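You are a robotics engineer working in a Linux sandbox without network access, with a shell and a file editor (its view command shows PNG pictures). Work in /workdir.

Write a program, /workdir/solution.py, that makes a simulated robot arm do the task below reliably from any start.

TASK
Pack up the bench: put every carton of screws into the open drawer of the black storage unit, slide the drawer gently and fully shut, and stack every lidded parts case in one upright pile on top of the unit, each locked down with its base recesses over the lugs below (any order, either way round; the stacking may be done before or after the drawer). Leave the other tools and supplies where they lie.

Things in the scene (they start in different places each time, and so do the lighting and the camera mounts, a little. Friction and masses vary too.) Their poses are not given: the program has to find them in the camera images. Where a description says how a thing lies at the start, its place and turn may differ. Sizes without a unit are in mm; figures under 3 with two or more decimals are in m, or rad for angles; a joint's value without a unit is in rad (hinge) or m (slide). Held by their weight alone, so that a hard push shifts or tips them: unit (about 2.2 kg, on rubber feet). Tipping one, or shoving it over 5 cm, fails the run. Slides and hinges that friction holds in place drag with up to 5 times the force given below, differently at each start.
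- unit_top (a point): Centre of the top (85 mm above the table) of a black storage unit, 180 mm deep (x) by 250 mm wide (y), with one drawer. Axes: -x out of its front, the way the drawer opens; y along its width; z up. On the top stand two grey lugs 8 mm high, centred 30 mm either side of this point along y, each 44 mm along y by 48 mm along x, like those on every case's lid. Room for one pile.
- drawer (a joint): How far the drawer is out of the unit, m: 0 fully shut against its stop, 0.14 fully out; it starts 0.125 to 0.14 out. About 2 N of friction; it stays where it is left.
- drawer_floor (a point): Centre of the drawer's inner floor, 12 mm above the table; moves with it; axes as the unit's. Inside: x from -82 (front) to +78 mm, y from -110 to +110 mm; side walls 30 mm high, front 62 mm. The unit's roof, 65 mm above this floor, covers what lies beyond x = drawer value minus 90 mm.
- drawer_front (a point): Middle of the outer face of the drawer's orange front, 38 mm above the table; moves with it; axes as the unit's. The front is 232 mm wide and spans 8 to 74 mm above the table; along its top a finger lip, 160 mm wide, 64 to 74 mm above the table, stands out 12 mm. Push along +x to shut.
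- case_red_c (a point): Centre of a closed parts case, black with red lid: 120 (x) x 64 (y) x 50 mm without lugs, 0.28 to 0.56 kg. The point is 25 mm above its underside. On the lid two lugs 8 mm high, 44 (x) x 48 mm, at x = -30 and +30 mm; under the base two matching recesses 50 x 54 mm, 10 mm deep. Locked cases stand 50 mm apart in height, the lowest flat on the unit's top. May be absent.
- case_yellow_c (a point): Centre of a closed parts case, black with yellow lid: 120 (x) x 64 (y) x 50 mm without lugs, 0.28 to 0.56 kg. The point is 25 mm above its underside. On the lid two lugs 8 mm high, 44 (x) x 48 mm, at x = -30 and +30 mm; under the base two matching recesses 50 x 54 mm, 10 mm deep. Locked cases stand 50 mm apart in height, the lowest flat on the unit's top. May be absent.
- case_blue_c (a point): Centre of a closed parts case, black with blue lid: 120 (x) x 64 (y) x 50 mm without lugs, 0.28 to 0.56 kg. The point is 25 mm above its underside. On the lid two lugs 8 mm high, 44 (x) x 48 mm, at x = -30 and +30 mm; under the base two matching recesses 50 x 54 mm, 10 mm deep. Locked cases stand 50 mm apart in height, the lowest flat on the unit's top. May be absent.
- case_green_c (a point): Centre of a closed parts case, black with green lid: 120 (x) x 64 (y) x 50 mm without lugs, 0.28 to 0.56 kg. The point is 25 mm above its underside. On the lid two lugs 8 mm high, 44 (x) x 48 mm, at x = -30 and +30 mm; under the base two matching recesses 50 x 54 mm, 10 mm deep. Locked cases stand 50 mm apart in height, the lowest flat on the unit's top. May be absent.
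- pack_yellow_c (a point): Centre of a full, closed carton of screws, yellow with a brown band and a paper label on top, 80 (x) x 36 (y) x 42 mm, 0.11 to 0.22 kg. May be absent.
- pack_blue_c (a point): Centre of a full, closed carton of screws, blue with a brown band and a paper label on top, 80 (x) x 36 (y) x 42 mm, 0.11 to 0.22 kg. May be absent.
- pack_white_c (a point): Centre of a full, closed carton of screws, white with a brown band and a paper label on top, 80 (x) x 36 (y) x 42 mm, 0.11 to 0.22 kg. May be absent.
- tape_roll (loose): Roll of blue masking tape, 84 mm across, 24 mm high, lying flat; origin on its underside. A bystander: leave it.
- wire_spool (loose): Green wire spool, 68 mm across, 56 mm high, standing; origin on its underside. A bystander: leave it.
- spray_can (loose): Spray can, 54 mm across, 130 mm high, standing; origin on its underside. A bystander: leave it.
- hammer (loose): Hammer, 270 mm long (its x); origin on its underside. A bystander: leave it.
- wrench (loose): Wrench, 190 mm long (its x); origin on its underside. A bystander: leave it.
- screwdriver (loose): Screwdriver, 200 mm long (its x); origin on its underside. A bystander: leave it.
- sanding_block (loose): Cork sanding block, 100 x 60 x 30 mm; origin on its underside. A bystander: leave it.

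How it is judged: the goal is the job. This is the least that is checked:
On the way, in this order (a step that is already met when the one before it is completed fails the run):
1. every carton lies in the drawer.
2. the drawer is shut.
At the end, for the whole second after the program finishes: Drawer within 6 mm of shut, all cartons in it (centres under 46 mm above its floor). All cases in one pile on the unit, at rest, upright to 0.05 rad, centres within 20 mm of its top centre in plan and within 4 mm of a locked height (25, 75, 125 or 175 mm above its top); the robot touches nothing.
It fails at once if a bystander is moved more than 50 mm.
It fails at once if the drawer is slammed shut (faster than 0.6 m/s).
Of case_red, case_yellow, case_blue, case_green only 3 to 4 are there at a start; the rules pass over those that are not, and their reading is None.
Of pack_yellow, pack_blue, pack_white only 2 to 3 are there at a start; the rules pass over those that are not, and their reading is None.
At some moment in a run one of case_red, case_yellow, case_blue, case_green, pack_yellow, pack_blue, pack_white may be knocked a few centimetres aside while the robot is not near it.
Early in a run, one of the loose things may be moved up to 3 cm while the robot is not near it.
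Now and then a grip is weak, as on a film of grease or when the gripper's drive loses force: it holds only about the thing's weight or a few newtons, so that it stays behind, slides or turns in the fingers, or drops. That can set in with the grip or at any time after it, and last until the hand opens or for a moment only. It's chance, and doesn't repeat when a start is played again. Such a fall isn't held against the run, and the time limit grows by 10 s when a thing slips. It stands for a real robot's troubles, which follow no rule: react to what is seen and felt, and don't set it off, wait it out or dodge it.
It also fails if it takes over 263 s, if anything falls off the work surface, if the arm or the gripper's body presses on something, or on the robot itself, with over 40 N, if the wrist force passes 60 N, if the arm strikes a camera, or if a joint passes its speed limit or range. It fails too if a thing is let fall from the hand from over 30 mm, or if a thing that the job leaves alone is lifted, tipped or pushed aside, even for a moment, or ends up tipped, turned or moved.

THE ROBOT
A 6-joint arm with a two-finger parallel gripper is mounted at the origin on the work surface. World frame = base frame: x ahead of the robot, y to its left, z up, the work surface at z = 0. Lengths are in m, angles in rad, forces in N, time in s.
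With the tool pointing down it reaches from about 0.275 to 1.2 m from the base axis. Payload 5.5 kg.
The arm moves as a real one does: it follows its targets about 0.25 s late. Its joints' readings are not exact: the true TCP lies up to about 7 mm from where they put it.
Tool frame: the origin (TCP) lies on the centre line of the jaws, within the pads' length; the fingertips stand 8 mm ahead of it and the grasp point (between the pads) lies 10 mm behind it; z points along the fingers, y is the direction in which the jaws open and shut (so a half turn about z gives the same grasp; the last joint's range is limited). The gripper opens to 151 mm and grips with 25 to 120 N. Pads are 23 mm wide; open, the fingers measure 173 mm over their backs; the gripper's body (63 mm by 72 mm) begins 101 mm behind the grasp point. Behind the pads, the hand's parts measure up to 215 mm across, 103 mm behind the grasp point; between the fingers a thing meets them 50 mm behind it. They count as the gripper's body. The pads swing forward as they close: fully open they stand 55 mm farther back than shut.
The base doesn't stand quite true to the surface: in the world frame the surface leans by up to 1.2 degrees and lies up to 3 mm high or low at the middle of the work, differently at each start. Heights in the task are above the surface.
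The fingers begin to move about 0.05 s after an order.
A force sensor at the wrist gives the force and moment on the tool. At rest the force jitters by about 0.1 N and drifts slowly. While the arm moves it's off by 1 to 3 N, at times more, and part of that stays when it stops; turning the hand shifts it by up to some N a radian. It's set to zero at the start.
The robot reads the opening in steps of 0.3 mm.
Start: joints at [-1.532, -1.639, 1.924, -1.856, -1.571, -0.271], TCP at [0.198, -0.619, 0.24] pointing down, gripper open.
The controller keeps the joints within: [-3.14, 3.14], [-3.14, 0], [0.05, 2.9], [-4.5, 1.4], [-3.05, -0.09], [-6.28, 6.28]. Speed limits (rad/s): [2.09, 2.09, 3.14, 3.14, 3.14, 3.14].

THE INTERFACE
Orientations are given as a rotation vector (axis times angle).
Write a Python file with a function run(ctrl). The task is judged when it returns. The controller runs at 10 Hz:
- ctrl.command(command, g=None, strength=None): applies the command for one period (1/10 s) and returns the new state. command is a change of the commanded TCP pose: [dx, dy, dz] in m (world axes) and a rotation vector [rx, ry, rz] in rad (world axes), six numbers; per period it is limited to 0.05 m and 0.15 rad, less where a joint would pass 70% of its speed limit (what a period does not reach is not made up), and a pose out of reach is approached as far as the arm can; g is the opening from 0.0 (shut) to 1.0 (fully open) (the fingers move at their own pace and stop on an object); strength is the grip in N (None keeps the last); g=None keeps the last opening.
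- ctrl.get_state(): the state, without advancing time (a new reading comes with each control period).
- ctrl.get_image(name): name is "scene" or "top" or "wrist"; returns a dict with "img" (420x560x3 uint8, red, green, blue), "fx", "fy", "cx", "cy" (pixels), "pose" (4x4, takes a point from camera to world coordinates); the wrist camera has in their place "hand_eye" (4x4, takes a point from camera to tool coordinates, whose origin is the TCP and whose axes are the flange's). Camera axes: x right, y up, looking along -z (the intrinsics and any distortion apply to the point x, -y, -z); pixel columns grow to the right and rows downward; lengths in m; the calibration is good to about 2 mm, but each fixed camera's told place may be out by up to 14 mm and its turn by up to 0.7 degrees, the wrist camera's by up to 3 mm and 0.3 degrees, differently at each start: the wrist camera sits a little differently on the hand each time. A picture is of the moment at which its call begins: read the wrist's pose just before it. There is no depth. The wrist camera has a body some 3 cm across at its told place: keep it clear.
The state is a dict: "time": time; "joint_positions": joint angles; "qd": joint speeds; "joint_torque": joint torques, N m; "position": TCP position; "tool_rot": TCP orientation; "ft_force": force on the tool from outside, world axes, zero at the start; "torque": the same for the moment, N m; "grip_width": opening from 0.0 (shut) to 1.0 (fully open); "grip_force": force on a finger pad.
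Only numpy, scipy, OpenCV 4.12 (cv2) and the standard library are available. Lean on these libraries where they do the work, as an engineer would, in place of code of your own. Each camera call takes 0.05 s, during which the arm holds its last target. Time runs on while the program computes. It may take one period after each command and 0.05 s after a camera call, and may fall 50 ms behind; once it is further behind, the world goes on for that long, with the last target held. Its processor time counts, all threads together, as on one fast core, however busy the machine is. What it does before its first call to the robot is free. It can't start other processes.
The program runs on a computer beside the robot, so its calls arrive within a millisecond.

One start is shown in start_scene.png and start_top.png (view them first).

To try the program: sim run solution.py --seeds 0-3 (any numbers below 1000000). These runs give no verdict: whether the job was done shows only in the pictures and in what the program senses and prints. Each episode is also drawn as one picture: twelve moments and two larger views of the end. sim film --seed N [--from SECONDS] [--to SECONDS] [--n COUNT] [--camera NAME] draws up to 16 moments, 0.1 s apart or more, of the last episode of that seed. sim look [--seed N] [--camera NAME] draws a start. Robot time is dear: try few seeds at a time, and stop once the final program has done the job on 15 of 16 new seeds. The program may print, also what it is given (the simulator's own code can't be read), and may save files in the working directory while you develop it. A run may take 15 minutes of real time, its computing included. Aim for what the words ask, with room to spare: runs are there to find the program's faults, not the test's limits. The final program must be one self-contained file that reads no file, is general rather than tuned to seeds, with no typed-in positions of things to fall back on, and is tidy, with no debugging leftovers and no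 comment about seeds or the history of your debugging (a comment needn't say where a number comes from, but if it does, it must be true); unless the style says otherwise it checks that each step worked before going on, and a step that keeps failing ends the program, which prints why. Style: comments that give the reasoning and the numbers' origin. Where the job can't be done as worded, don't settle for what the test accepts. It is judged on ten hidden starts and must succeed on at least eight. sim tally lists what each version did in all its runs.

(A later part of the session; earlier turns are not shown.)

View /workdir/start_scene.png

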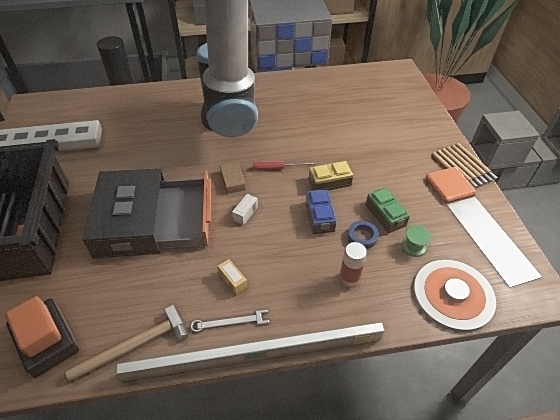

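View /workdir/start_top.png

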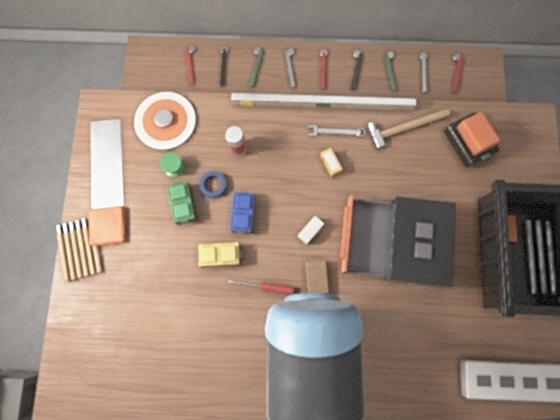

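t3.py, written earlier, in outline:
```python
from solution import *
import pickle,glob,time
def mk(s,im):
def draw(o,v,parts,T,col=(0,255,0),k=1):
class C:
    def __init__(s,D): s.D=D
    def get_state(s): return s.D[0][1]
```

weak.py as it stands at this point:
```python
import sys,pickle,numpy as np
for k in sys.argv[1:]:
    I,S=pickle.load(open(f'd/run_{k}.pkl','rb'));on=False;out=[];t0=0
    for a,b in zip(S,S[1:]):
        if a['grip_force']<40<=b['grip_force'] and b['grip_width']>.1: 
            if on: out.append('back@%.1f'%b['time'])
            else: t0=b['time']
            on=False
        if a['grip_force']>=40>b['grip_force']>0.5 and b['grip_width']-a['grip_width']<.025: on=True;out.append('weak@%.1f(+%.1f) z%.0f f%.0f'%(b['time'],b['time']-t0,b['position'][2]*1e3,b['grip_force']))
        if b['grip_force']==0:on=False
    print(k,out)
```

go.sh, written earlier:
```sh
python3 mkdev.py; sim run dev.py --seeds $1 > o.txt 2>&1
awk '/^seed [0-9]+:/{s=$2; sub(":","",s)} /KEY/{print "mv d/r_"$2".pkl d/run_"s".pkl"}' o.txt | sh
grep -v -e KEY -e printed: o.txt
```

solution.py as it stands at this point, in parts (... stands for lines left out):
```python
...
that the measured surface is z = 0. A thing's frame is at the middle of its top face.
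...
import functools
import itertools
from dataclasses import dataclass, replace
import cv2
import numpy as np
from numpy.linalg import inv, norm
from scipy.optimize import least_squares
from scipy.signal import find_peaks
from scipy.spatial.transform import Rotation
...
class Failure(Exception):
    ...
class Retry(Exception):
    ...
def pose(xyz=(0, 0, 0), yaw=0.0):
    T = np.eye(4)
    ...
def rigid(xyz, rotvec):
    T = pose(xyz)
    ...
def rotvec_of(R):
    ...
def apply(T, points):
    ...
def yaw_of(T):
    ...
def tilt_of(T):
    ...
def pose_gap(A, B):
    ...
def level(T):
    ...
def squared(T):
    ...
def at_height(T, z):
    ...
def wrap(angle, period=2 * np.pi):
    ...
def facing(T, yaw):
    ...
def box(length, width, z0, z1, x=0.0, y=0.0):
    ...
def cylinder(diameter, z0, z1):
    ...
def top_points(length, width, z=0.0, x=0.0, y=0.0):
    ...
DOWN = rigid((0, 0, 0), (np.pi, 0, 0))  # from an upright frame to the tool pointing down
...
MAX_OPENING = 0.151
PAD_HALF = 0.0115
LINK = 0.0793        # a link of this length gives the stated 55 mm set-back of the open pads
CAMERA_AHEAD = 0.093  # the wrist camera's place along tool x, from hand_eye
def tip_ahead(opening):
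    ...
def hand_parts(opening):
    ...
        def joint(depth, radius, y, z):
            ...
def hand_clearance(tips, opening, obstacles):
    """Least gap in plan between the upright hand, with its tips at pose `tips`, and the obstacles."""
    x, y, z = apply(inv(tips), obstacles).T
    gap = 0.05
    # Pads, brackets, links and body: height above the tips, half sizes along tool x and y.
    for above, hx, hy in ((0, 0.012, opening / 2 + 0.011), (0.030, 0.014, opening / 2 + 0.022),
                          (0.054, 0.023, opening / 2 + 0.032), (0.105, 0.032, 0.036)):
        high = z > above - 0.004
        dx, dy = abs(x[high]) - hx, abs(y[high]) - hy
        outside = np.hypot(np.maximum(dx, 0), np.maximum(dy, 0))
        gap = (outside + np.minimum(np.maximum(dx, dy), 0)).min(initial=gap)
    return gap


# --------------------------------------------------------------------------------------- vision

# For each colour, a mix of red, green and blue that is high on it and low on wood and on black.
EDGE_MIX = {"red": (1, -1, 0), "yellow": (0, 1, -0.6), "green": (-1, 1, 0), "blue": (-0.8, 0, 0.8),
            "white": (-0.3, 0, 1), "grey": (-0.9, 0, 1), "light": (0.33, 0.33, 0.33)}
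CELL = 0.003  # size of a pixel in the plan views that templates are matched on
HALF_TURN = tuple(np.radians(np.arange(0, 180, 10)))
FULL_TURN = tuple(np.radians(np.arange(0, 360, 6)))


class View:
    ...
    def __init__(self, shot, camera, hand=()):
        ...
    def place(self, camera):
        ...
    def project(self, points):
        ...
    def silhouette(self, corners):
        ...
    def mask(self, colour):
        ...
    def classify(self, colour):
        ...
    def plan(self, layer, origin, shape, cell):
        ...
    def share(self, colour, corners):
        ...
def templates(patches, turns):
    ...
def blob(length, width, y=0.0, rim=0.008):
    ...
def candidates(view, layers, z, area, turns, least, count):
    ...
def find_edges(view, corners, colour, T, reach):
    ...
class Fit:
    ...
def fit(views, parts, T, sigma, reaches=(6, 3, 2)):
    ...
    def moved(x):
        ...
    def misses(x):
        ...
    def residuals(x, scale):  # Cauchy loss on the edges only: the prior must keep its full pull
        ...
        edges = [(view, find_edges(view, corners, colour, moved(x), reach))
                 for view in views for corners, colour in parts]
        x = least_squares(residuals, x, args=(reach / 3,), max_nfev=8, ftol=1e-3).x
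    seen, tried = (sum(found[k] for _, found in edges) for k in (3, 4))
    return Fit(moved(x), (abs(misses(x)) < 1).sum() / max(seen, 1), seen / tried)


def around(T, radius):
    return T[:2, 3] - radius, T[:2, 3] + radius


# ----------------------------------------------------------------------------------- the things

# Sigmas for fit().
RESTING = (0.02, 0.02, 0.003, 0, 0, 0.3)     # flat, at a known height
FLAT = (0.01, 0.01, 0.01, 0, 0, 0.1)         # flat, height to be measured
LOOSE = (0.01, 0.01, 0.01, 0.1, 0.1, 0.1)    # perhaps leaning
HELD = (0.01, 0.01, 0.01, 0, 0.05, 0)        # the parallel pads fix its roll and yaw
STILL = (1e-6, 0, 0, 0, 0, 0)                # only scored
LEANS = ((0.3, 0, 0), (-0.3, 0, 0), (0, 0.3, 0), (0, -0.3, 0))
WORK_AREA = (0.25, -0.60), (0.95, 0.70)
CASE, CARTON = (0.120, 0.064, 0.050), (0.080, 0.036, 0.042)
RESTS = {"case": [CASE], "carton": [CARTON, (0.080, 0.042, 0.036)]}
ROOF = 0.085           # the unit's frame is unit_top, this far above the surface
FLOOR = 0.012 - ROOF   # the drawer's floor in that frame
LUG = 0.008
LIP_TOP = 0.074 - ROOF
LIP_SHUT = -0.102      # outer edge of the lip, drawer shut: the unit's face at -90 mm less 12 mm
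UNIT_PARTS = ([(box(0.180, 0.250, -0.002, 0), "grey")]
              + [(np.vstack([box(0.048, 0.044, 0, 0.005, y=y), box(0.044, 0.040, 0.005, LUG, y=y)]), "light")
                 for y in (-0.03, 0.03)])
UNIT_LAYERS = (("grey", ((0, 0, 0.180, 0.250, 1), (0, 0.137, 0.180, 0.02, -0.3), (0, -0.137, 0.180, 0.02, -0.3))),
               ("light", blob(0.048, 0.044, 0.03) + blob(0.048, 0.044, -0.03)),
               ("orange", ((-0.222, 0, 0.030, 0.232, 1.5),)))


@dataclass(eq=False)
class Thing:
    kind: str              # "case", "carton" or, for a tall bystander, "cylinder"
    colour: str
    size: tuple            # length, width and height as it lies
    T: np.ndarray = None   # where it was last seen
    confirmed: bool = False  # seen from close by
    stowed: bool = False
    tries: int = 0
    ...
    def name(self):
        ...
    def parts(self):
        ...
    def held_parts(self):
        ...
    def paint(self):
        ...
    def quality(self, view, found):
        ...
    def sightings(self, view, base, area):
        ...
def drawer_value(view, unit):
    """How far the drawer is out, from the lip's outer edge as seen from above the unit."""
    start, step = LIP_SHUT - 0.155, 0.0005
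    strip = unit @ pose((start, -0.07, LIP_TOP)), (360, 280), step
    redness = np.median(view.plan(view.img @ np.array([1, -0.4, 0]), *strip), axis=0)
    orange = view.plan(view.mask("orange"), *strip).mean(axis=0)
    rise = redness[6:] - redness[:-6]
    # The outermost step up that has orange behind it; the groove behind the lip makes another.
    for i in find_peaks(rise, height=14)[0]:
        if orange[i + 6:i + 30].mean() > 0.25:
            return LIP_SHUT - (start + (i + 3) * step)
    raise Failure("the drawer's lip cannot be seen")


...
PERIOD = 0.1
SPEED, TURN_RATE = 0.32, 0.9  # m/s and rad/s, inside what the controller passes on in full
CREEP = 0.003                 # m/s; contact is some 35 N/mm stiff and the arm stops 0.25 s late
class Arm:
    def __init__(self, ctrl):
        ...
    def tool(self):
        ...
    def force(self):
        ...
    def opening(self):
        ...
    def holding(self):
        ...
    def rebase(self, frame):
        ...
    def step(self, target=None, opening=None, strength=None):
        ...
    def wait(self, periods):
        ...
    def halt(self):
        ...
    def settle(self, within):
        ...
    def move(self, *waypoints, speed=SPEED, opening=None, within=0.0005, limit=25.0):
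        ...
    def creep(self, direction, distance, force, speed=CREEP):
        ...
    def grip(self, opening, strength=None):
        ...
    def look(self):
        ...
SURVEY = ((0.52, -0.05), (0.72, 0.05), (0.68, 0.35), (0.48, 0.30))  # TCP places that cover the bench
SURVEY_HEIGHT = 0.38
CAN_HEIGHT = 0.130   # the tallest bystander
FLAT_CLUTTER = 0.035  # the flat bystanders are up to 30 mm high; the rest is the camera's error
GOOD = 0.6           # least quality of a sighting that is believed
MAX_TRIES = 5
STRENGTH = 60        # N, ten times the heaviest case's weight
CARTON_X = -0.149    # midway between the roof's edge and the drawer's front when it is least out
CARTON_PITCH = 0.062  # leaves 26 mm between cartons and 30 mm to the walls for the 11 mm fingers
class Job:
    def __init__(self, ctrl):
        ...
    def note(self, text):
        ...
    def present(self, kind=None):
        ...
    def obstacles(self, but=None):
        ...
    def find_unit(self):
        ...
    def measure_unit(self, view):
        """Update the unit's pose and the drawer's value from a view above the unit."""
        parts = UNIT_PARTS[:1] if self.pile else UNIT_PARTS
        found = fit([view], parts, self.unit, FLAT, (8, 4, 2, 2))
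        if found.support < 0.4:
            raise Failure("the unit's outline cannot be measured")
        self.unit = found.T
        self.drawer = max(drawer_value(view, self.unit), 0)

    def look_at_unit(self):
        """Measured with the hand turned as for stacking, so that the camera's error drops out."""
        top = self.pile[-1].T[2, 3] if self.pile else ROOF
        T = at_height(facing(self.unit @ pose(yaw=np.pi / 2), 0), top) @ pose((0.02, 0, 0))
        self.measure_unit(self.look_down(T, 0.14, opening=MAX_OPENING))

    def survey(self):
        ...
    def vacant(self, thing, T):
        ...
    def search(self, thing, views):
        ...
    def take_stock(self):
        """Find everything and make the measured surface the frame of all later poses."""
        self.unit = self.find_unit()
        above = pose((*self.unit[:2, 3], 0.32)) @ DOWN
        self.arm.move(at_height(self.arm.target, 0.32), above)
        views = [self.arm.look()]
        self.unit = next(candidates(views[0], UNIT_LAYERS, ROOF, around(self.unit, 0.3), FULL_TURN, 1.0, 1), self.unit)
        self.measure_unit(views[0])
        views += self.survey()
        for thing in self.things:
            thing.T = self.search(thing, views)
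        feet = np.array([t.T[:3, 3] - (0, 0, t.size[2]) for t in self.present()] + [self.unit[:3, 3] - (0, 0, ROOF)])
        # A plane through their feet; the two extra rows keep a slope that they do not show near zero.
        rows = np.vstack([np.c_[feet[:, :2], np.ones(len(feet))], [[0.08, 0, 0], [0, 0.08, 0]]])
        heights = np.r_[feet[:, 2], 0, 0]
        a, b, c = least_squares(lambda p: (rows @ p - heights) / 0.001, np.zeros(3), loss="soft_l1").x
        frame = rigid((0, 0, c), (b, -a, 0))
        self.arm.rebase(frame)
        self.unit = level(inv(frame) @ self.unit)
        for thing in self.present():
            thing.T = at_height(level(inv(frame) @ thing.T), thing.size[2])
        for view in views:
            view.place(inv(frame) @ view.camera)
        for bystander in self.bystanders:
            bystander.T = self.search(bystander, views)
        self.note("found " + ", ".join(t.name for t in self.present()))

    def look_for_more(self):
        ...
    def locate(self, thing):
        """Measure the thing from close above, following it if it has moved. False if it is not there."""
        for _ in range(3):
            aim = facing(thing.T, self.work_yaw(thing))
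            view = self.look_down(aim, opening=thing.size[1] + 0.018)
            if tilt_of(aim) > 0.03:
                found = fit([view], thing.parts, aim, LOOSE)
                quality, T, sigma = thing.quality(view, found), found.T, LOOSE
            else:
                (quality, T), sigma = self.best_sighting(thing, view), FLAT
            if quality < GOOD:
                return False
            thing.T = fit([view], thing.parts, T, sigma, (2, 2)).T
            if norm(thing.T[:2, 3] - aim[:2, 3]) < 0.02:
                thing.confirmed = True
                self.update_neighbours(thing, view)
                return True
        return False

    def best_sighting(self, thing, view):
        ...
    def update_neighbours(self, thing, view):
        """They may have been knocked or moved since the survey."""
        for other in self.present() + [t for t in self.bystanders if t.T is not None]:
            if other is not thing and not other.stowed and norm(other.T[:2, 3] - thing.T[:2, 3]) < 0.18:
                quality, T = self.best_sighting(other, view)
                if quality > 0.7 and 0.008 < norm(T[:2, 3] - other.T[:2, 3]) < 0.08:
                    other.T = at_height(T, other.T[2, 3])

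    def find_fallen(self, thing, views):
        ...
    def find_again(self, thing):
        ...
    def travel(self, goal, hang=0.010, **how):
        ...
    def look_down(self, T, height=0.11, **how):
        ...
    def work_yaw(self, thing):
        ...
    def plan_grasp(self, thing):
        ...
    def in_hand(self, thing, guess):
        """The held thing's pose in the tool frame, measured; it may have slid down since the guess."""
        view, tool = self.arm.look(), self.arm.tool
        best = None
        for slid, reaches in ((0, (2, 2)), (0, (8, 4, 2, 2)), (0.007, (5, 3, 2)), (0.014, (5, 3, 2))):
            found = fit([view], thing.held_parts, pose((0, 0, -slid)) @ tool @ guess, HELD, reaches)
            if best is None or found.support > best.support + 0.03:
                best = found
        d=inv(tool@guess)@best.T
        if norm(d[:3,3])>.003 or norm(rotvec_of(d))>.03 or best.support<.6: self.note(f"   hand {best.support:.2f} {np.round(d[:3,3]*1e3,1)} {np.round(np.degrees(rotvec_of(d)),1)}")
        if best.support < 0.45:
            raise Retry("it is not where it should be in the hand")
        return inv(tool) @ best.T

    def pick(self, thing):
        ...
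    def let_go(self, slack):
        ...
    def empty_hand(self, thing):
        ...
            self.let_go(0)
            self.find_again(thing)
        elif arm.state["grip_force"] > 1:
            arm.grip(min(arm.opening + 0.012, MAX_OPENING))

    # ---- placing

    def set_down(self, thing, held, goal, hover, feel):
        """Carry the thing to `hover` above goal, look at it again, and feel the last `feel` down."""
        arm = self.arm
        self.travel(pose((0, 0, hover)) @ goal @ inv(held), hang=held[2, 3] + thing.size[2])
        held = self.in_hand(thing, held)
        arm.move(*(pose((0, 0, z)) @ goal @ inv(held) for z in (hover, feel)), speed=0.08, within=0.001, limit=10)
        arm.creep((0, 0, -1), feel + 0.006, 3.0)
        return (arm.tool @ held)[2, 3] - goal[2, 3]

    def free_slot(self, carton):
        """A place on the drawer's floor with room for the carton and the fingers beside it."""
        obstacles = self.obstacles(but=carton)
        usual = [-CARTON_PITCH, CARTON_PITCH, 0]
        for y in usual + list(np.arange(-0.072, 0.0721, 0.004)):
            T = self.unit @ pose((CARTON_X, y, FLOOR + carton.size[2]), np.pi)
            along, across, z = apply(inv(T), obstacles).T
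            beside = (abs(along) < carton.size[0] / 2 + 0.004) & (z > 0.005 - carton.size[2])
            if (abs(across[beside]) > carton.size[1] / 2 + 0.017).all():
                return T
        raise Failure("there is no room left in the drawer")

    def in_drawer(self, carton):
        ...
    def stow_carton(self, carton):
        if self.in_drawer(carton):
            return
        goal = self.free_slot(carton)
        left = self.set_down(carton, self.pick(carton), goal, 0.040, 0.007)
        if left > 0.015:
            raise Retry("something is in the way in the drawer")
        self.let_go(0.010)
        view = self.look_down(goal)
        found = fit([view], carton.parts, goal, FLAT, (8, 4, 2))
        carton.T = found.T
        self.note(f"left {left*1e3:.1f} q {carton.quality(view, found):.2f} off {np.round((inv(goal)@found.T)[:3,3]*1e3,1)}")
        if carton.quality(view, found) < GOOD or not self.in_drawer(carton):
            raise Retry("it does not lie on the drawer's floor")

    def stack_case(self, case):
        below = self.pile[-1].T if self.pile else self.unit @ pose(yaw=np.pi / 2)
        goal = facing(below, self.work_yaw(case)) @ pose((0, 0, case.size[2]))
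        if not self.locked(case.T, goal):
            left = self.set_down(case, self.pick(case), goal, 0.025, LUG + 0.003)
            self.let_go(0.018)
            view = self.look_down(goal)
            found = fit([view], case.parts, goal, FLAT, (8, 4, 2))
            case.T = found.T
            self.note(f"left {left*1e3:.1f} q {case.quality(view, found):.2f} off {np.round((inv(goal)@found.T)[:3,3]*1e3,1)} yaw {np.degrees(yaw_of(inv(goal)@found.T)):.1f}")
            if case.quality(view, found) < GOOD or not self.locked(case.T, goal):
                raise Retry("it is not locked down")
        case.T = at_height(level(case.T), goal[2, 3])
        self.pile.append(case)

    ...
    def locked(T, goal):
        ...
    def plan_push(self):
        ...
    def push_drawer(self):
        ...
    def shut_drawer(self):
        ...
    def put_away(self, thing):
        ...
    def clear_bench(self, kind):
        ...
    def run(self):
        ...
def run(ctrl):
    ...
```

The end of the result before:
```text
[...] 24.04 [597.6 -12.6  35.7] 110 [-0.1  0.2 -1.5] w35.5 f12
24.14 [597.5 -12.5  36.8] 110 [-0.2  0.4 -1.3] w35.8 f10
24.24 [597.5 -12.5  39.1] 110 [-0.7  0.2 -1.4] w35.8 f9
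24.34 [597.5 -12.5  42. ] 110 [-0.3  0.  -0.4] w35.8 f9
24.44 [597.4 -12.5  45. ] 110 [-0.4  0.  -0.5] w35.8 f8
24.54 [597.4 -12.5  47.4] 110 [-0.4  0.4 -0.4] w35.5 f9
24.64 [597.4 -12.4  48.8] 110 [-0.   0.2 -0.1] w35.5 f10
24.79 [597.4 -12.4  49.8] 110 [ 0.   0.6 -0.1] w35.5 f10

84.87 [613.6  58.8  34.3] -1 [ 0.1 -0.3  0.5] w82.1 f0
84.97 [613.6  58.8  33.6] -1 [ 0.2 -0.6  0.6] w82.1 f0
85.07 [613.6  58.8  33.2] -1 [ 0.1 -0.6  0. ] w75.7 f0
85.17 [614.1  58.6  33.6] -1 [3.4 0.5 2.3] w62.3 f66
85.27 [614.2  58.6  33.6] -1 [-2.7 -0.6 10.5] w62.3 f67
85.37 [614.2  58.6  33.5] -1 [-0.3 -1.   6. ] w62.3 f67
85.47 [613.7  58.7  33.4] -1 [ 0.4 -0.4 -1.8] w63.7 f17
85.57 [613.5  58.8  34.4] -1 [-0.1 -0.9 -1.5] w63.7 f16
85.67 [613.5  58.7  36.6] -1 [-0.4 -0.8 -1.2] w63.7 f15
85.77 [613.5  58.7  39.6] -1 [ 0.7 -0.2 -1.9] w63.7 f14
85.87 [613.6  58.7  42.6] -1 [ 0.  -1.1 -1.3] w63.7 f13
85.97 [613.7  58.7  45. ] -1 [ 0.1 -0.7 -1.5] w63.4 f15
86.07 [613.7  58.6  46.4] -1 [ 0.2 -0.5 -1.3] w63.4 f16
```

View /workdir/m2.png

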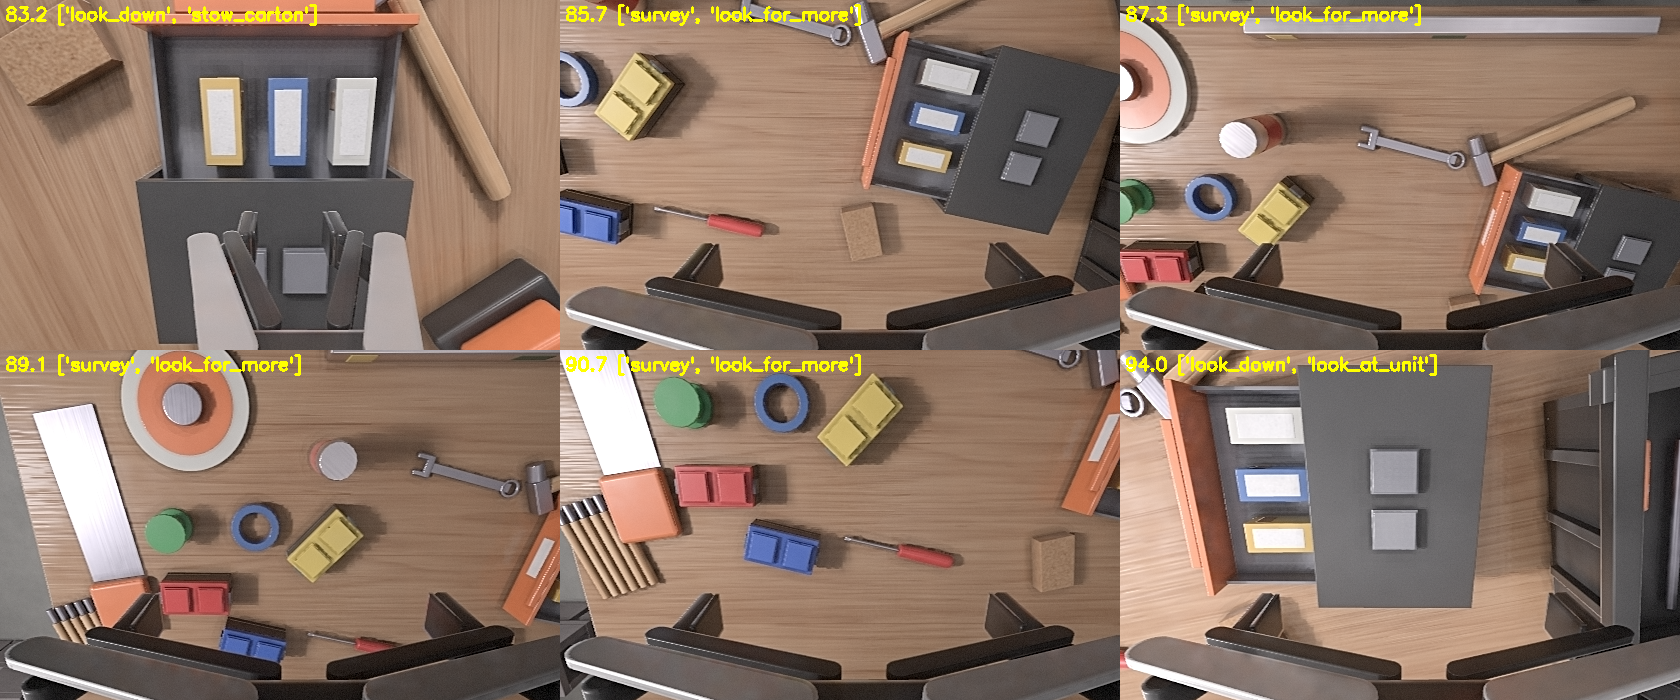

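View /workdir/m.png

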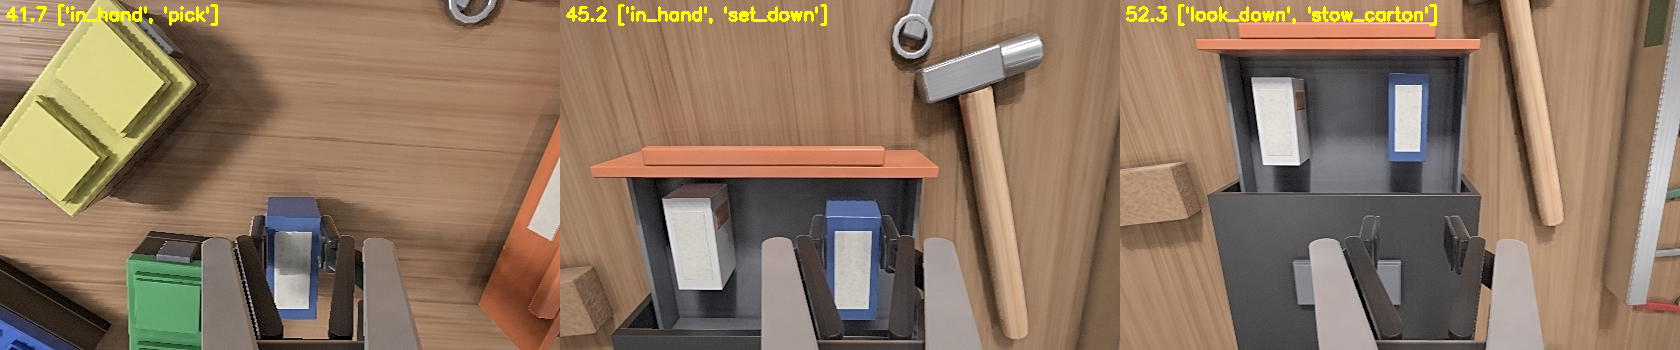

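```bash
cd /workdir; cat > t8.py <<'E'
from t3 import *
import sys
np.set_printoptions(precision=1,suppress=True,linewidth=200);O=[]
for seed in sys.argv[1:]:
  I,S=pickle.load(open(f'd/run_{seed}.pkl','rb'));J=Job(C([(0,I[0][1],I[0][2])]));u=J.find_unit()
  for n,s,im,w in [I[1]]+[i for i in I if i[3][1]=='look_at_unit']:
    v=mk(s,im);T=next(candidates(v, UNIT_LAYERS, ROOF, around(u, 0.30), FULL_TURN, 1.0, 1),u)
    r=fit([v],UNIT_PARTS,T,FLAT,(8,4,2,2));r2=fit([v],UNIT_PARTS,r.T,FLAT,(8,4,2,2));r3=fit([v],UNIT_PARTS,r2.T,LOOSE,(3,2,2))
    print(seed,T[:3,3]*1e3,r.T[:3,3]*1e3,'%.1f %.2f'%(np.degrees(yaw_of(r.T)),r.support),r2.T[:3,3]*1e3,'%.2f'%r2.support,r3.T[:3,3]*1e3,np.degrees(r3.T[:2,2]),'%.2f'%r3.support)
    if seed=='4':
      o=cv2.resize(v.img[...,::-1],None,fx=2,fy=2,interpolation=cv2.INTER_CUBIC);draw(o,v,UNIT_PARTS,r.T,k=2);O.append(o[:600,100:900])
if O: cv2.imwrite('m.png',np.hstack(O))
E
python3 t8.py 3 4 9 10 11 12
```

View /workdir/m.png

```text
3 [ 502. -369.   85.] [ 500.9 -368.5   80.2] -79.4 0.64 [ 500.9 -368.4   80.7] 0.62 [ 500.7 -368.1   82.6] [-2.3  0.3] 0.69
3 [ 502. -369.   85.] [ 501.  -368.8   84.6] -79.5 0.60 [ 501.  -368.8   84.8] 0.60 [ 500.9 -368.7   84.2] [-1.9  0.5] 0.75
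3 [ 502. -369.   85.] [ 501.  -368.6   85.9] 100.8 0.80 [ 501.  -368.6   85.8] 0.80 [ 500.9 -368.6   84.6] [-2.1  0.4] 0.91
4 [ 535. -345.   85.] [ 537.9 -344.1   88.4] -102.0 0.73 [ 537.9 -344.1   88.4] 0.72 [ 537.8 -343.7   89. ] [-0.5  1. ] 0.75
4 [ 529. -327.   85.] [ 529.7 -328.4   89.9] -102.1 0.72 [ 529.7 -328.3   89.9] 0.72 [ 529.5 -328.    90.1] [-0.1  1.1] 0.73
9 [ 631. -333.   85.] [ 630.8 -332.1   88.1] -82.2 0.71 [ 630.8 -332.    88.2] 0.72 [ 630.8 -331.8   87.3] [0.1 1.9] 0.75
9 [ 631. -333.   85.] [ 631.4 -332.    91.4] -82.2 0.73 [ 631.4 -332.    91.5] 0.73 [ 631.3 -331.8   90.5] [-0.2  1.3] 0.79
9 [ 631. -333.   85.] [ 631.6 -332.    91. ] 97.9 0.85 [ 631.6 -332.    91. ] 0.86 [ 631.5 -331.8   90.8] [-0.1  1.1] 0.87
10 [ 535. -384.   85.] [ 535.5 -383.2   84.7] -100.2 0.74 [ 535.5 -383.2   84.6] 0.74 [ 535.4 -383.    85.2] [-0.6  0.6] 0.75
10 [ 535. -384.   85.] [ 536.5 -383.6   85.4] -100.2 0.69 [ 536.5 -383.6   85.4] 0.69 [ 536.5 -383.5   85.7] [-0.3  0.2] 0.68
10 [ 535. -384.   85.] [ 536.7 -383.5   86.2] 79.8 0.86 [ 536.7 -383.5   86.2] 0.86 [ 536.7 -383.5   86.2] [-0.2  0.2] 0.88
11 [ 574. -237.   85.] [ 575.8 -238.    85.1] -95.5 0.69 [ 575.8 -238.    84.9] 0.70 [ 575.6 -237.4   86. ] [-1.3  1.7] 0.75
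11 [ 574. -237.   85.] [ 576.5 -237.4   87.4] -95.7 0.61 [ 576.5 -237.2   88.1] 0.55 [ 576.4 -236.9   88. ] [-1.4  1.2] 0.71
11 [ 574. -237.   85.] [ 576.6 -237.1   88.4] 84.5 0.82 [ 576.6 -237.1   88.3] 0.80 [ 576.5 -236.8   88.4] [-1.3  1.2] 0.92
12 [ 442. -345.   85.] [ 444.5 -344.7   91. ] -99.7 0.71 [ 444.6 -344.8   91.2] 0.69 [ 444.3 -344.3   91.5] [-0.6  1.8] 0.76
12 [ 445. -345.   85.] [ 445.8 -345.5   93.1] -99.7 0.66 [ 445.8 -345.5   93. ] 0.64 [ 445.5 -344.7   95.1] [-1.6  1.5] 0.77
12 [ 445. -345.   85.] [ 445.6 -345.2   94.4] 80.5 0.71 [ 445.6 -345.2   94.2] 0.70 [ 445.3 -344.9   94.8] [-1.5  1.5] 0.91
```

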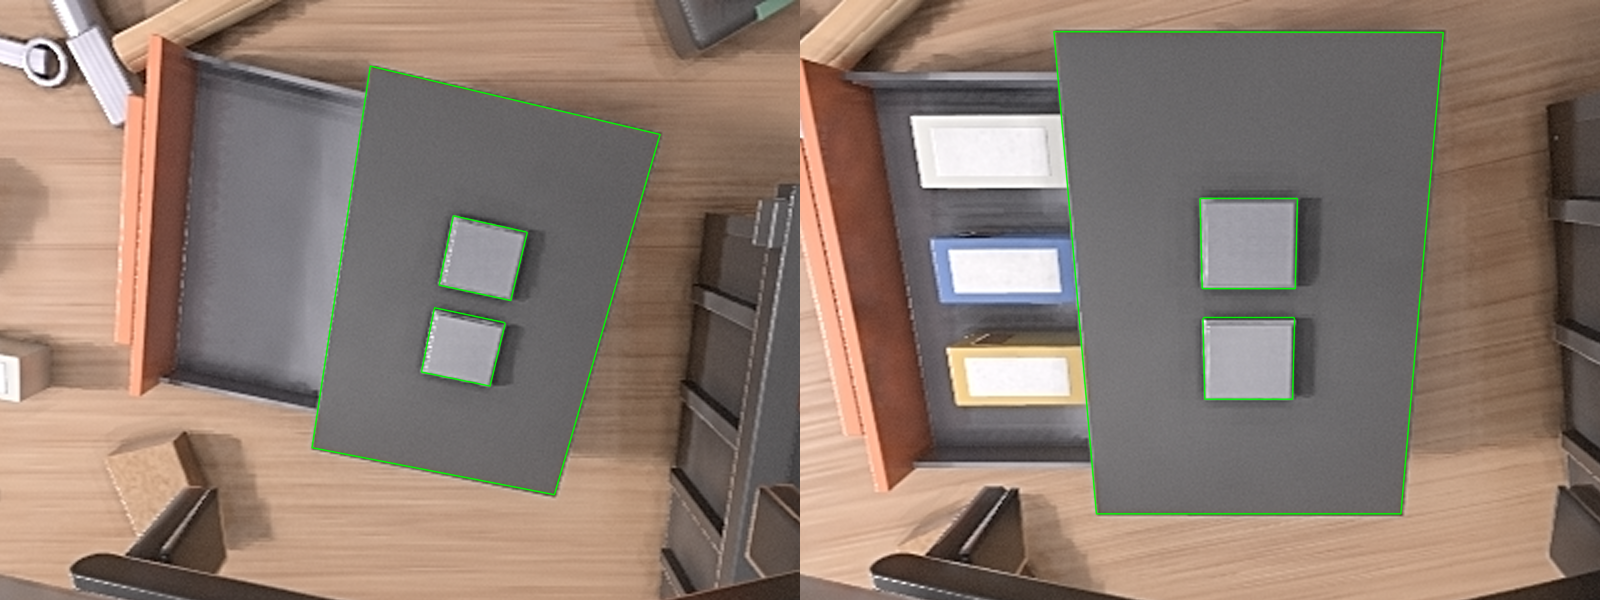

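```bash
cd /workdir; python3 - <<'E'
exec(open('ed.py').read())
rep('"grey": (-0.9, 0, 1), ','"grey": (-0.9, 0, 1), "orange": (1, -0.4, 0), ')
rep("view.img @ np.array([1, -0.4, 0])",'view.img @ np.array(EDGE_MIX["orange"])')
rep('''

@dataclass(eq=False)''','''# The tops of the drawer's front and lip, from the middle of the front's outer upper edge.
FRONT_PARTS = [(box(0.008, 0.232, -0.001, 0, 0.004), "orange"), (box(0.012, 0.160, -0.001, 0, -0.006), "orange")]
FRONT_LAYERS = (("orange", ((0.004, 0, 0.008, 0.232, 0.5), (-0.006, 0, 0.012, 0.160, 0.5),
                            (0.004, 0, 0.012, 0.270, -0.2))),)


@dataclass(eq=False)''')
rep('''def around(T, radius):
    return T[:2, 3] - radius, T[:2, 3] + radius
''','''def around(T, radius):
    return T[:2, 3] - radius, T[:2, 3] + radius


def turns_near(T):
    return tuple(np.radians(2 * round(np.degrees(yaw_of(T)) / 2) + np.arange(-16, 17, 4)))
''')
cut('        parts = UNIT_PARTS[:1] if','        if found.support < 0.4','''        T, parts = self.unit, UNIT_PARTS[:1]
        if not self.pile:  # the lugs are in sight
            T = next(candidates(view, UNIT_LAYERS, T[2, 3], around(T, 0.3), turns_near(T), 1.0, 1), T)
            parts = UNIT_PARTS
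        found = fit([view], parts, T, FLAT, (8, 4, 2, 2))
''')
rep('''        self.unit = next(candidates(views[0], UNIT_LAYERS, ROOF, around(self.unit, 0.3), FULL_TURN, 1.0, 1), self.unit)
''','')
rep('''    def look_at_unit(self):''','''    def follow_drawer(self, view):
        """The unit is loose and may have been moved: place it anew by the open drawer's front."""
        offset = pose((-0.090 - self.drawer, 0, LIP_TOP))
        front = self.unit @ offset
        for T in candidates(view, FRONT_LAYERS, front[2, 3], around(front, 0.17), turns_near(front), 0.3, 1):
            found = fit([view], FRONT_PARTS, T, FLAT)
            self.note(f"   front {found.support:.2f} {found.visible:.2f} {np.round((inv(front)@found.T)[:3,3]*1e3,1)} {np.degrees(yaw_of(inv(front)@found.T)):.1f}")
            if found.support > 0.5 and found.visible > 0.7 and abs(found.T[2, 3] - front[2, 3]) < 0.010:
                self.unit = found.T @ inv(offset)
                return True
        return False

    def look_at_unit(self):''')
rep('''        """They may have been knocked or moved since the survey."""
''','''        """They may have been knocked or moved since the survey."""
        x, y, _ = apply(inv(self.unit), thing.T[:3, 3])
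        if self.drawer > 0.1 and -0.12 < x + 0.09 + self.drawer < 0 and abs(y) < 0.2:
            self.follow_drawer(view)
''')
cut("        goal = self.free_slot(carton)\n","        if left > 0.015",'''        slot = self.free_slot(carton)
        held = self.pick(carton)
        self.travel(at_height(self.unit @ slot, CAN_HEIGHT + 0.025 + carton.size[2]) @ inv(held),
                    hang=held[2, 3] + carton.size[2], within=0.001)
        if not self.follow_drawer(self.arm.look()):
            raise Retry("the drawer is not where it was")
        goal = self.unit @ slot
        left = self.set_down(carton, held, goal, 0.050, 0.007)
''')
rep('''            T = self.unit @ pose((CARTON_X, y, FLOOR + carton.size[2]), np.pi)
            along, across, z = apply(inv(T), obstacles).T''','''            T = pose((CARTON_X, y, FLOOR + carton.size[2]), np.pi)
            along, across, z = apply(inv(self.unit @ T), obstacles).T''')
rep('"""A place on the drawer\'s floor with room for the carton and the fingers beside it."""','"""A place in the drawer, in the unit\'s frame, with room for the carton and the fingers."""')
rep('''        self.travel(pose((0, 0, hover)) @ goal @ inv(held), hang=held[2, 3] + thing.size[2])
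        held = self.in_hand(thing, held)
        arm.move(*(pose((0, 0, z)) @ goal @ inv(held) for z in (hover, feel)), speed=0.08, within=0.001, limit=10)
''','''        held = self.in_hand(thing, held)
        above = at_height(goal @ inv(held), arm.target[2, 3])
        arm.move(above, pose((0, 0, feel + 0.020)) @ goal @ inv(held), speed=0.2, within=None, limit=10)
        arm.move(pose((0, 0, feel)) @ goal @ inv(held), speed=0.05, within=0.001, limit=10)
''')
rep("def set_down(self, thing, held, goal, hover, feel):","def set_down(self, thing, held, goal, feel):")
rep('"""Carry the thing to `hover` above goal, look at it again, and feel the last `feel` down."""','''"""From above goal: look at the thing again, lower it, and feel the last `feel` of the way.

        Returns how far above goal it came to bear.
        """''')
rep("self.set_down(carton, held, goal, 0.050, 0.007)","self.set_down(carton, held, goal, 0.007)")
rep('''            left = self.set_down(case, self.pick(case), goal, 0.025, LUG + 0.003)
''','''            held = self.pick(case)
            self.travel(pose((0, 0, LUG + 0.024)) @ goal @ inv(held), hang=held[2, 3] + case.size[2])
            left = self.set_down(case, held, goal, LUG + 0.003)
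''')
rep('''        return inv(tool) @ best.T
''','''        held = inv(tool) @ best.T
        held[2, 3] = max(held[2, 3], guess[2, 3] - 0.002)  # it cannot have slid up
        return held
''')
rep('''            if norm(thing.T[:2, 3] - aim[:2, 3]) < 0.02:''','''            if norm(thing.T[:2, 3] - aim[:2, 3]) > 0.008: self.note(f"   moved {thing.name} {np.round((thing.T-aim)[:3,3]*1e3)}")
            if norm(thing.T[:2, 3] - aim[:2, 3]) < 0.02:''')
rep('''                    other.T = at_height(T, other.T[2, 3])''','''                    self.note(f"   neighbour {other.name} {np.round((T-other.T)[:3,3]*1e3)}")
                    other.T = at_height(T, other.T[2, 3])''')
save()
E
time sh go.sh 4,13,14,15,16,17,18,19 || true; python3 weak.py 4 13 14 15 16 17 18 19
```

```text
seed 4: ran (157.95 s, 4.7 s of it while the program computed)
  peaks (forces smoothed over 0.04 s; joint_speed as a share of its limit): {'wrist_N': 17.42, 'joint_speed': 0.43}
     10.7 s  found red case, yellow case, blue case, yellow carton, blue carton, white carton
     27.9 s     front 0.79 1.00 [-12.1 -12.6  -0.7] 0.1
     32.6 s  left 7.0 q 1.00 off [0.5 0.5 2.5]
     32.6 s  yellow carton put away
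     43.9 s     front 0.74 1.00 [-0.2 -0.3  0.5] -0.0
     50.7 s  left 0.8 q 1.00 off [0.3 0.5 1.6]
     50.7 s  white carton put away
     63.4 s     front 0.74 1.00 [ 0.2  0.1 -1. ] -0.0
     69.6 s  left 2.3 q 1.00 off [-0.   0.4  2.8]
     69.6 s  blue carton put away
     92.1 s  pushed to -111.9 [ 1.7 14.7 10.8]
     95.9 s  drawer 0.0 unit [ 529.8 -328.6   87.2]
    115.4 s  left 0.1 q 1.00 off [ 0.   0.5 -0. ] yaw 0.2
    115.4 s  yellow case put away
    135.4 s  left -0.5 q 0.99 off [-0.2  0.5 -0.3] yaw -0.0
    135.4 s  blue case put away
    156.6 s  left -0.1 q 1.00 off [-0.7  0.7  0.3] yaw 0.2
    156.6 s  red case put away
    156.6 s  done
seed 13: ran (152.49 s, 4.89 s of it while the program computed)
  peaks (forces smoothed over 0.04 s; joint_speed as a share of its limit): {'wrist_N': 17.25, 'joint_speed': 0.37}
     10.7 s  found red case, yellow case, green case, blue case, yellow carton, white carton
     25.9 s     front 0.69 1.00 [-0.4  0.5  2.5] 0.1
     33.3 s  left -1.3 q 1.00 off [1.  0.  0.2]
     33.3 s  yellow carton put away
     42.1 s     front 0.75 1.00 [-0.5 -0.4 -0.5] -0.1
     49.0 s  left 0.3 q 1.00 off [ 0.5 -0.   1.5]
     49.0 s  white carton put away
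     71.0 s  pushed to -114.4 [ 2.8 13.6  4.5]
     74.8 s  drawer 0.0 unit [ 591.3 -285.5   86.9]
     84.7 s     hand 0.85 [-1.1  0.1 -6. ] [-0. -1. -0.]
     91.9 s  left 0.6 q 1.00 off [ 0.7 -0.2  0. ] yaw -0.1
     91.9 s  yellow case put away
     95.5 s     neighbour red case [10. 64.  3.]
    111.9 s  left -1.0 q 1.00 off [ 0.5 -0.1 -0.7] yaw -0.1
    111.9 s  blue case put away
    131.5 s  left -0.4 q 1.00 off [ 0.  -0.1  0.3] yaw -0.0
    131.5 s  red case put away
    151.1 s  left -1.7 q 1.00 off [ 0.8 -0.  -1.9] yaw 0.0
    151.1 s  green case put away
    151.1 s  done
seed 14: ran (168.57 s, 12.57 s of it while the program computed)
  peaks (forces smoothed over 0.04 s; joint_speed as a share of its limit): {'wrist_N': 16.31, 'joint_speed': 0.36}
     10.7 s  found red case, yellow case, green case, blue case, blue carton, white carton
     17.7 s     front 0.68 0.94 [ 3.3 -0.6  1.4] 0.3
     26.9 s     front 0.76 1.00 [-0.   0.5 -2. ] -0.2
     32.8 s  left 3.3 q 1.00 off [0.8 0.6 4.7]
     32.8 s  white carton put away
     34.4 s     front 0.67 0.83 [ 1.8 21.2 -2.5] 0.2
     43.4 s     front 0.74 1.00 [ -2.8 -22.    5.7] -0.2
     50.7 s  left -0.5 q 1.00 off [ 0.8  0.3 -1.1]
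     50.7 s  blue carton put away
     80.0 s  left 0.1 q 1.00 off [ 0.4  0.5 -1.1] yaw -0.0
     80.0 s  blue case put away
    100.7 s  left -1.1 q 0.99 off [ 0.2  0.6 -2. ] yaw -0.1
    100.7 s  green case put away
    120.5 s  left -1.3 q 1.00 off [-0.2  0.6  0.3] yaw -0.0
    120.5 s  red case put away
    127.1 s  refound (0.12, 0.064, 0.05) [580. 345.  51.] tilt 0
    132.4 s  refound (0.12, 0.064, 0.05) [580. 345.  51.] tilt 0
    145.8 s  refound (0.12, 0.064, 0.05) [581. 345.  50.] tilt 0
    152.1 s  refound (0.12, 0.064, 0.05) [580. 345.  51.] tilt 0
    165.6 s  refound (0.12, 0.064, 0.05) [581. 345.  50.] tilt 0
    165.6 s  stopped: the yellow case could not be put away in 5 tries
seed 15: ran (146.35 s, 5.05 s of it while the program computed)
  peaks (forces smoothed over 0.04 s; joint_speed as a share of its limit): {'wrist_N': 20.39, 'joint_speed': 0.38}
     10.7 s  found yellow case, green case, blue case, yellow carton, white carton
     24.0 s     hand 0.78 [ 0.8  4.3 -0. ] [-0.   1.1  0. ]
     26.4 s     front 0.70 1.00 [ 8.2 -2.1 -1.2] -0.0
     32.4 s  left 2.9 q 1.00 off [0.  0.8 3.1]
     32.4 s  yellow carton put away
     34.7 s     front 0.43 0.79 [-20.4  29.7  44.4] -0.0
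     43.8 s     front 0.82 1.00 [-0.8 -0.8  0.7] 0.0
     43.9 s     hand 1.00 [-0.2 -0.2 -5.5] [-0.   0.3  0. ]
     49.7 s  left 3.0 q 1.00 off [0.1 0.6 4.5]
     49.7 s  white carton put away
     73.4 s  pushed to -109.6 [-2.8 15.3 14.4]
     77.2 s  drawer 0.5 unit [ 548.7 -347.5   87.1]
     95.3 s  left 1.0 q 1.00 off [-1.8  0.5  0.6] yaw -0.0
     95.3 s  yellow case put away
    114.8 s  left -0.9 q 0.99 off [-0.6  0.6 -0.9] yaw -0.1
    114.8 s  green case put away
    122.6 s     hand 1.00 [  0.7  -0.1 -14.4] [0.  0.4 0. ]
    122.6 s  blue case: the grip does not hold it
    145.0 s  left -0.2 q 1.00 off [-0.8  0.4  0. ] yaw 0.0
    145.0 s  blue case put away
    145.0 s  done
seed 16: ran (138.69 s, 5.29 s of it while the program computed)
  peaks (forces smoothed over 0.04 s; joint_speed as a share of its limit): {'wrist_N': 15.86, 'joint_speed': 0.42}
     10.8 s  found red case, yellow case, blue case, yellow carton, blue carton
     26.2 s     front 0.78 1.00 [ 1.6  0.  -1.6] 0.1
     32.7 s  left 1.7 q 1.00 off [0.6 0.  2.9]
     32.7 s  yellow carton put away
     45.3 s     front 0.73 1.00 [-0.7 -0.7  1.1] 0.0
     52.0 s  left 0.8 q 0.99 off [ 0.  -0.   1.9]
     52.0 s  blue carton put away
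     75.0 s  pushed to -112.4 [ 1.4 11.5  4. ]
     78.8 s  drawer 0.0 unit [ 553.2 -337.1   85.6]
     99.0 s  left -1.1 q 1.00 off [-0.6 -0.   0.4] yaw -0.0
     99.0 s  red case put away
    118.3 s  left -0.0 q 1.00 off [-0.8 -0.1  0.2] yaw 0.0
    118.3 s  yellow case put away
    137.3 s  left -1.0 q 1.00 off [-0.1 -0.  -0.6] yaw -0.0
    137.3 s  blue case put away
    137.3 s  done
seed 17: ran (155.32 s, 5.02 s of it while the program computed)
  peaks (forces smoothed over 0.04 s; joint_speed as a share of its limit): {'wrist_N': 15.77, 'joint_speed': 0.39}
     10.6 s  found red case, yellow case, green case, yellow carton, blue carton, white carton
     26.0 s     front 0.80 1.00 [ 1.1 -4.8  1.5] 0.2
     33.0 s  left -0.2 q 1.00 off [ 0.1 -0.1  0. ]
     33.0 s  blue carton put away
     45.4 s     front 0.73 1.00 [-0.6 -0.3 -1.7] -0.1
     51.9 s  left 1.6 q 1.00 off [ 0.2 -0.1  2.9]
     51.9 s  white carton put away
     54.0 s     moved yellow carton [-59.  11.  -4.]
     55.2 s     front 0.49 0.72 [-14.3 -58.8  47.7] -0.2
     64.8 s     front 0.84 1.00 [0.3 0.2 0.3] 0.0
     71.4 s  left 0.9 q 1.00 off [ 0.5 -0.1  2.3]
     71.4 s  yellow carton put away
     93.7 s  pushed to -112.7 [ 4.7 12.2  5.7]
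     97.5 s  drawer 0.0 unit [ 580.  -300.2   87.2]
    116.9 s  left 0.8 q 1.00 off [-1.2 -0.3 -0. ] yaw -0.2
    116.9 s  yellow case put away
    135.1 s  left 0.0 q 1.00 off [-0.7 -0.1  0.2] yaw -0.1
    135.1 s  red case put away
    154.0 s  left -1.3 q 1.00 off [-0.1  0.1 -0.8] yaw 0.0
    154.0 s  green case put away
    154.0 s  done
seed 18: ran (160.02 s, 5.22 s of it while the program computed)
  peaks (forces smoothed over 0.04 s; joint_speed as a share of its limit): {'wrist_N': 18.5, 'joint_speed': 0.39}
     10.7 s  found red case, yellow case, green case, blue case, yellow carton, blue carton
     26.1 s     front 0.77 1.00 [4.7 0.6 3.6] 0.1
     33.3 s  left -0.7 q 1.00 off [ 0.4  0.5 -0.3]
     33.3 s  blue carton put away
     36.0 s     front 0.51 0.69 [-20.3 -42.5  52.5] -0.2
     46.2 s     front 0.79 1.00 [-0.8 -0.  -1.6] 0.0
     52.5 s  left 1.8 q 1.00 off [0.8 0.7 2.9]
     52.5 s  yellow carton put away
     75.4 s  pushed to -113.0 [ 6.5 15.3  7.8]
     79.2 s  drawer 0.0 unit [ 505.2 -370.1   89.5]
     98.3 s  left -1.3 q 1.00 off [-0.7  0.3 -0.5] yaw 0.2
     98.3 s  red case put away
    117.9 s  left -1.6 q 0.98 off [-0.1  0.  -2. ] yaw -0.3
    117.9 s  green case put away
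    137.4 s  left 0.2 q 1.00 off [-0.9  0.5 -0.6] yaw 0.1
    137.4 s  yellow case put away
    158.7 s  left -1.7 q 1.00 off [-0.1  0.4 -1. ] yaw -0.0
    158.7 s  blue case put away
    158.7 s  done
seed 19: ran (216.46 s, 4.71 s of it while the program computed)
  peaks (forces smoothed over 0.04 s; joint_speed as a share of its limit): {'wrist_N': 20.92, 'joint_speed': 0.42}
     10.8 s  found red case, yellow case, green case, blue case, yellow carton, blue carton, white carton
     16.6 s     neighbour white carton [-33. -21.  -0.]
     23.7 s     hand 0.92 [-0.7  3.  -1.7] [-0.   0.5 -0. ]
     26.4 s     front 0.79 1.00 [ 5.3 -4.1  0.9] 0.3
     33.4 s  left 0.1 q 1.00 off [0.8 0.1 1.1]
     33.4 s  yellow carton put away
     42.7 s     hand 0.98 [ -0.7  -0.1 -14.9] [-0.   0.3  0. ]
     42.7 s  white carton: the grip does not hold it
     58.6 s     front 0.83 1.00 [-0.8 -1.  -1.9] -0.2
     64.4 s  left 3.7 q 1.00 off [ 0.5 -0.1  5.9]
     64.4 s  white carton put away
     66.7 s     front 0.64 0.93 [  0.7 -21.1  -1.3] 0.1
     76.1 s     front 0.73 1.00 [-0.1 21.6  3.1] 0.1
     78.2 s  blue carton: the hand ran into something
     90.1 s     front 0.65 0.93 [  0.2 -18.1  -3.3] -0.1
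     99.4 s     front 0.73 1.00 [-0.2 18.3  2.7] 0.1
    106.0 s  left 1.3 q 1.00 off [ 0.6 -0.1  2.2]
    106.0 s  blue carton put away
    120.8 s  pushed to -110.9 [ 6.4 15.1  8.5]
    124.6 s  drawer 0.0 unit [ 519.9 -376.1   88.2]
    143.9 s  left 0.1 q 1.00 off [-0.9  0.1 -0. ] yaw -0.2
    143.9 s  yellow case put away
    163.6 s  left -1.6 q 1.00 off [ 0.5 -0.  -1. ] yaw -0.1
    163.6 s  blue case put away
    172.0 s     hand 0.77 [ -0.7  -0.2 -14.3] [ 0.  0. -0.]
    172.0 s  red case: the grip does not hold it
    194.8 s  left -0.6 q 1.00 off [-0.   0.  -0.2] yaw 0.0
    194.8 s  red case put away
    215.1 s  left -1.4 q 0.99 off [ 0.1  0.5 -2.4] yaw -0.0
    215.1 s  green case put away
    215.1 s  done
seed 4 drawn, picture: /workdir/pics/film_40_4.png
seed 13 drawn, picture: /workdir/pics/film_40_13.png
seed 14 drawn, picture: /workdir/pics/film_40_14.png
seed 15 drawn, picture: /workdir/pics/film_40_15.png
seed 16 drawn, picture: /workdir/pics/film_40_16.png
seed 17 drawn, picture: /workdir/pics/film_40_17.png
seed 18 drawn, picture: /workdir/pics/film_40_18.png
seed 19 drawn, picture: /workdir/pics/film_40_19.png
8 run
4 ['weak@29.2(+5.0) z79 f30', 'back@29.3']
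13 []
14 []
15 ['weak@122.0(+0.3) z37 f13']
16 []
17 []
18 []
19 ['weak@42.1(+0.3) z33 f7', 'weak@171.4(+0.3) z39 f21']

real	7m18.366s
user	0m0.078s
sys	0m0.015s
```

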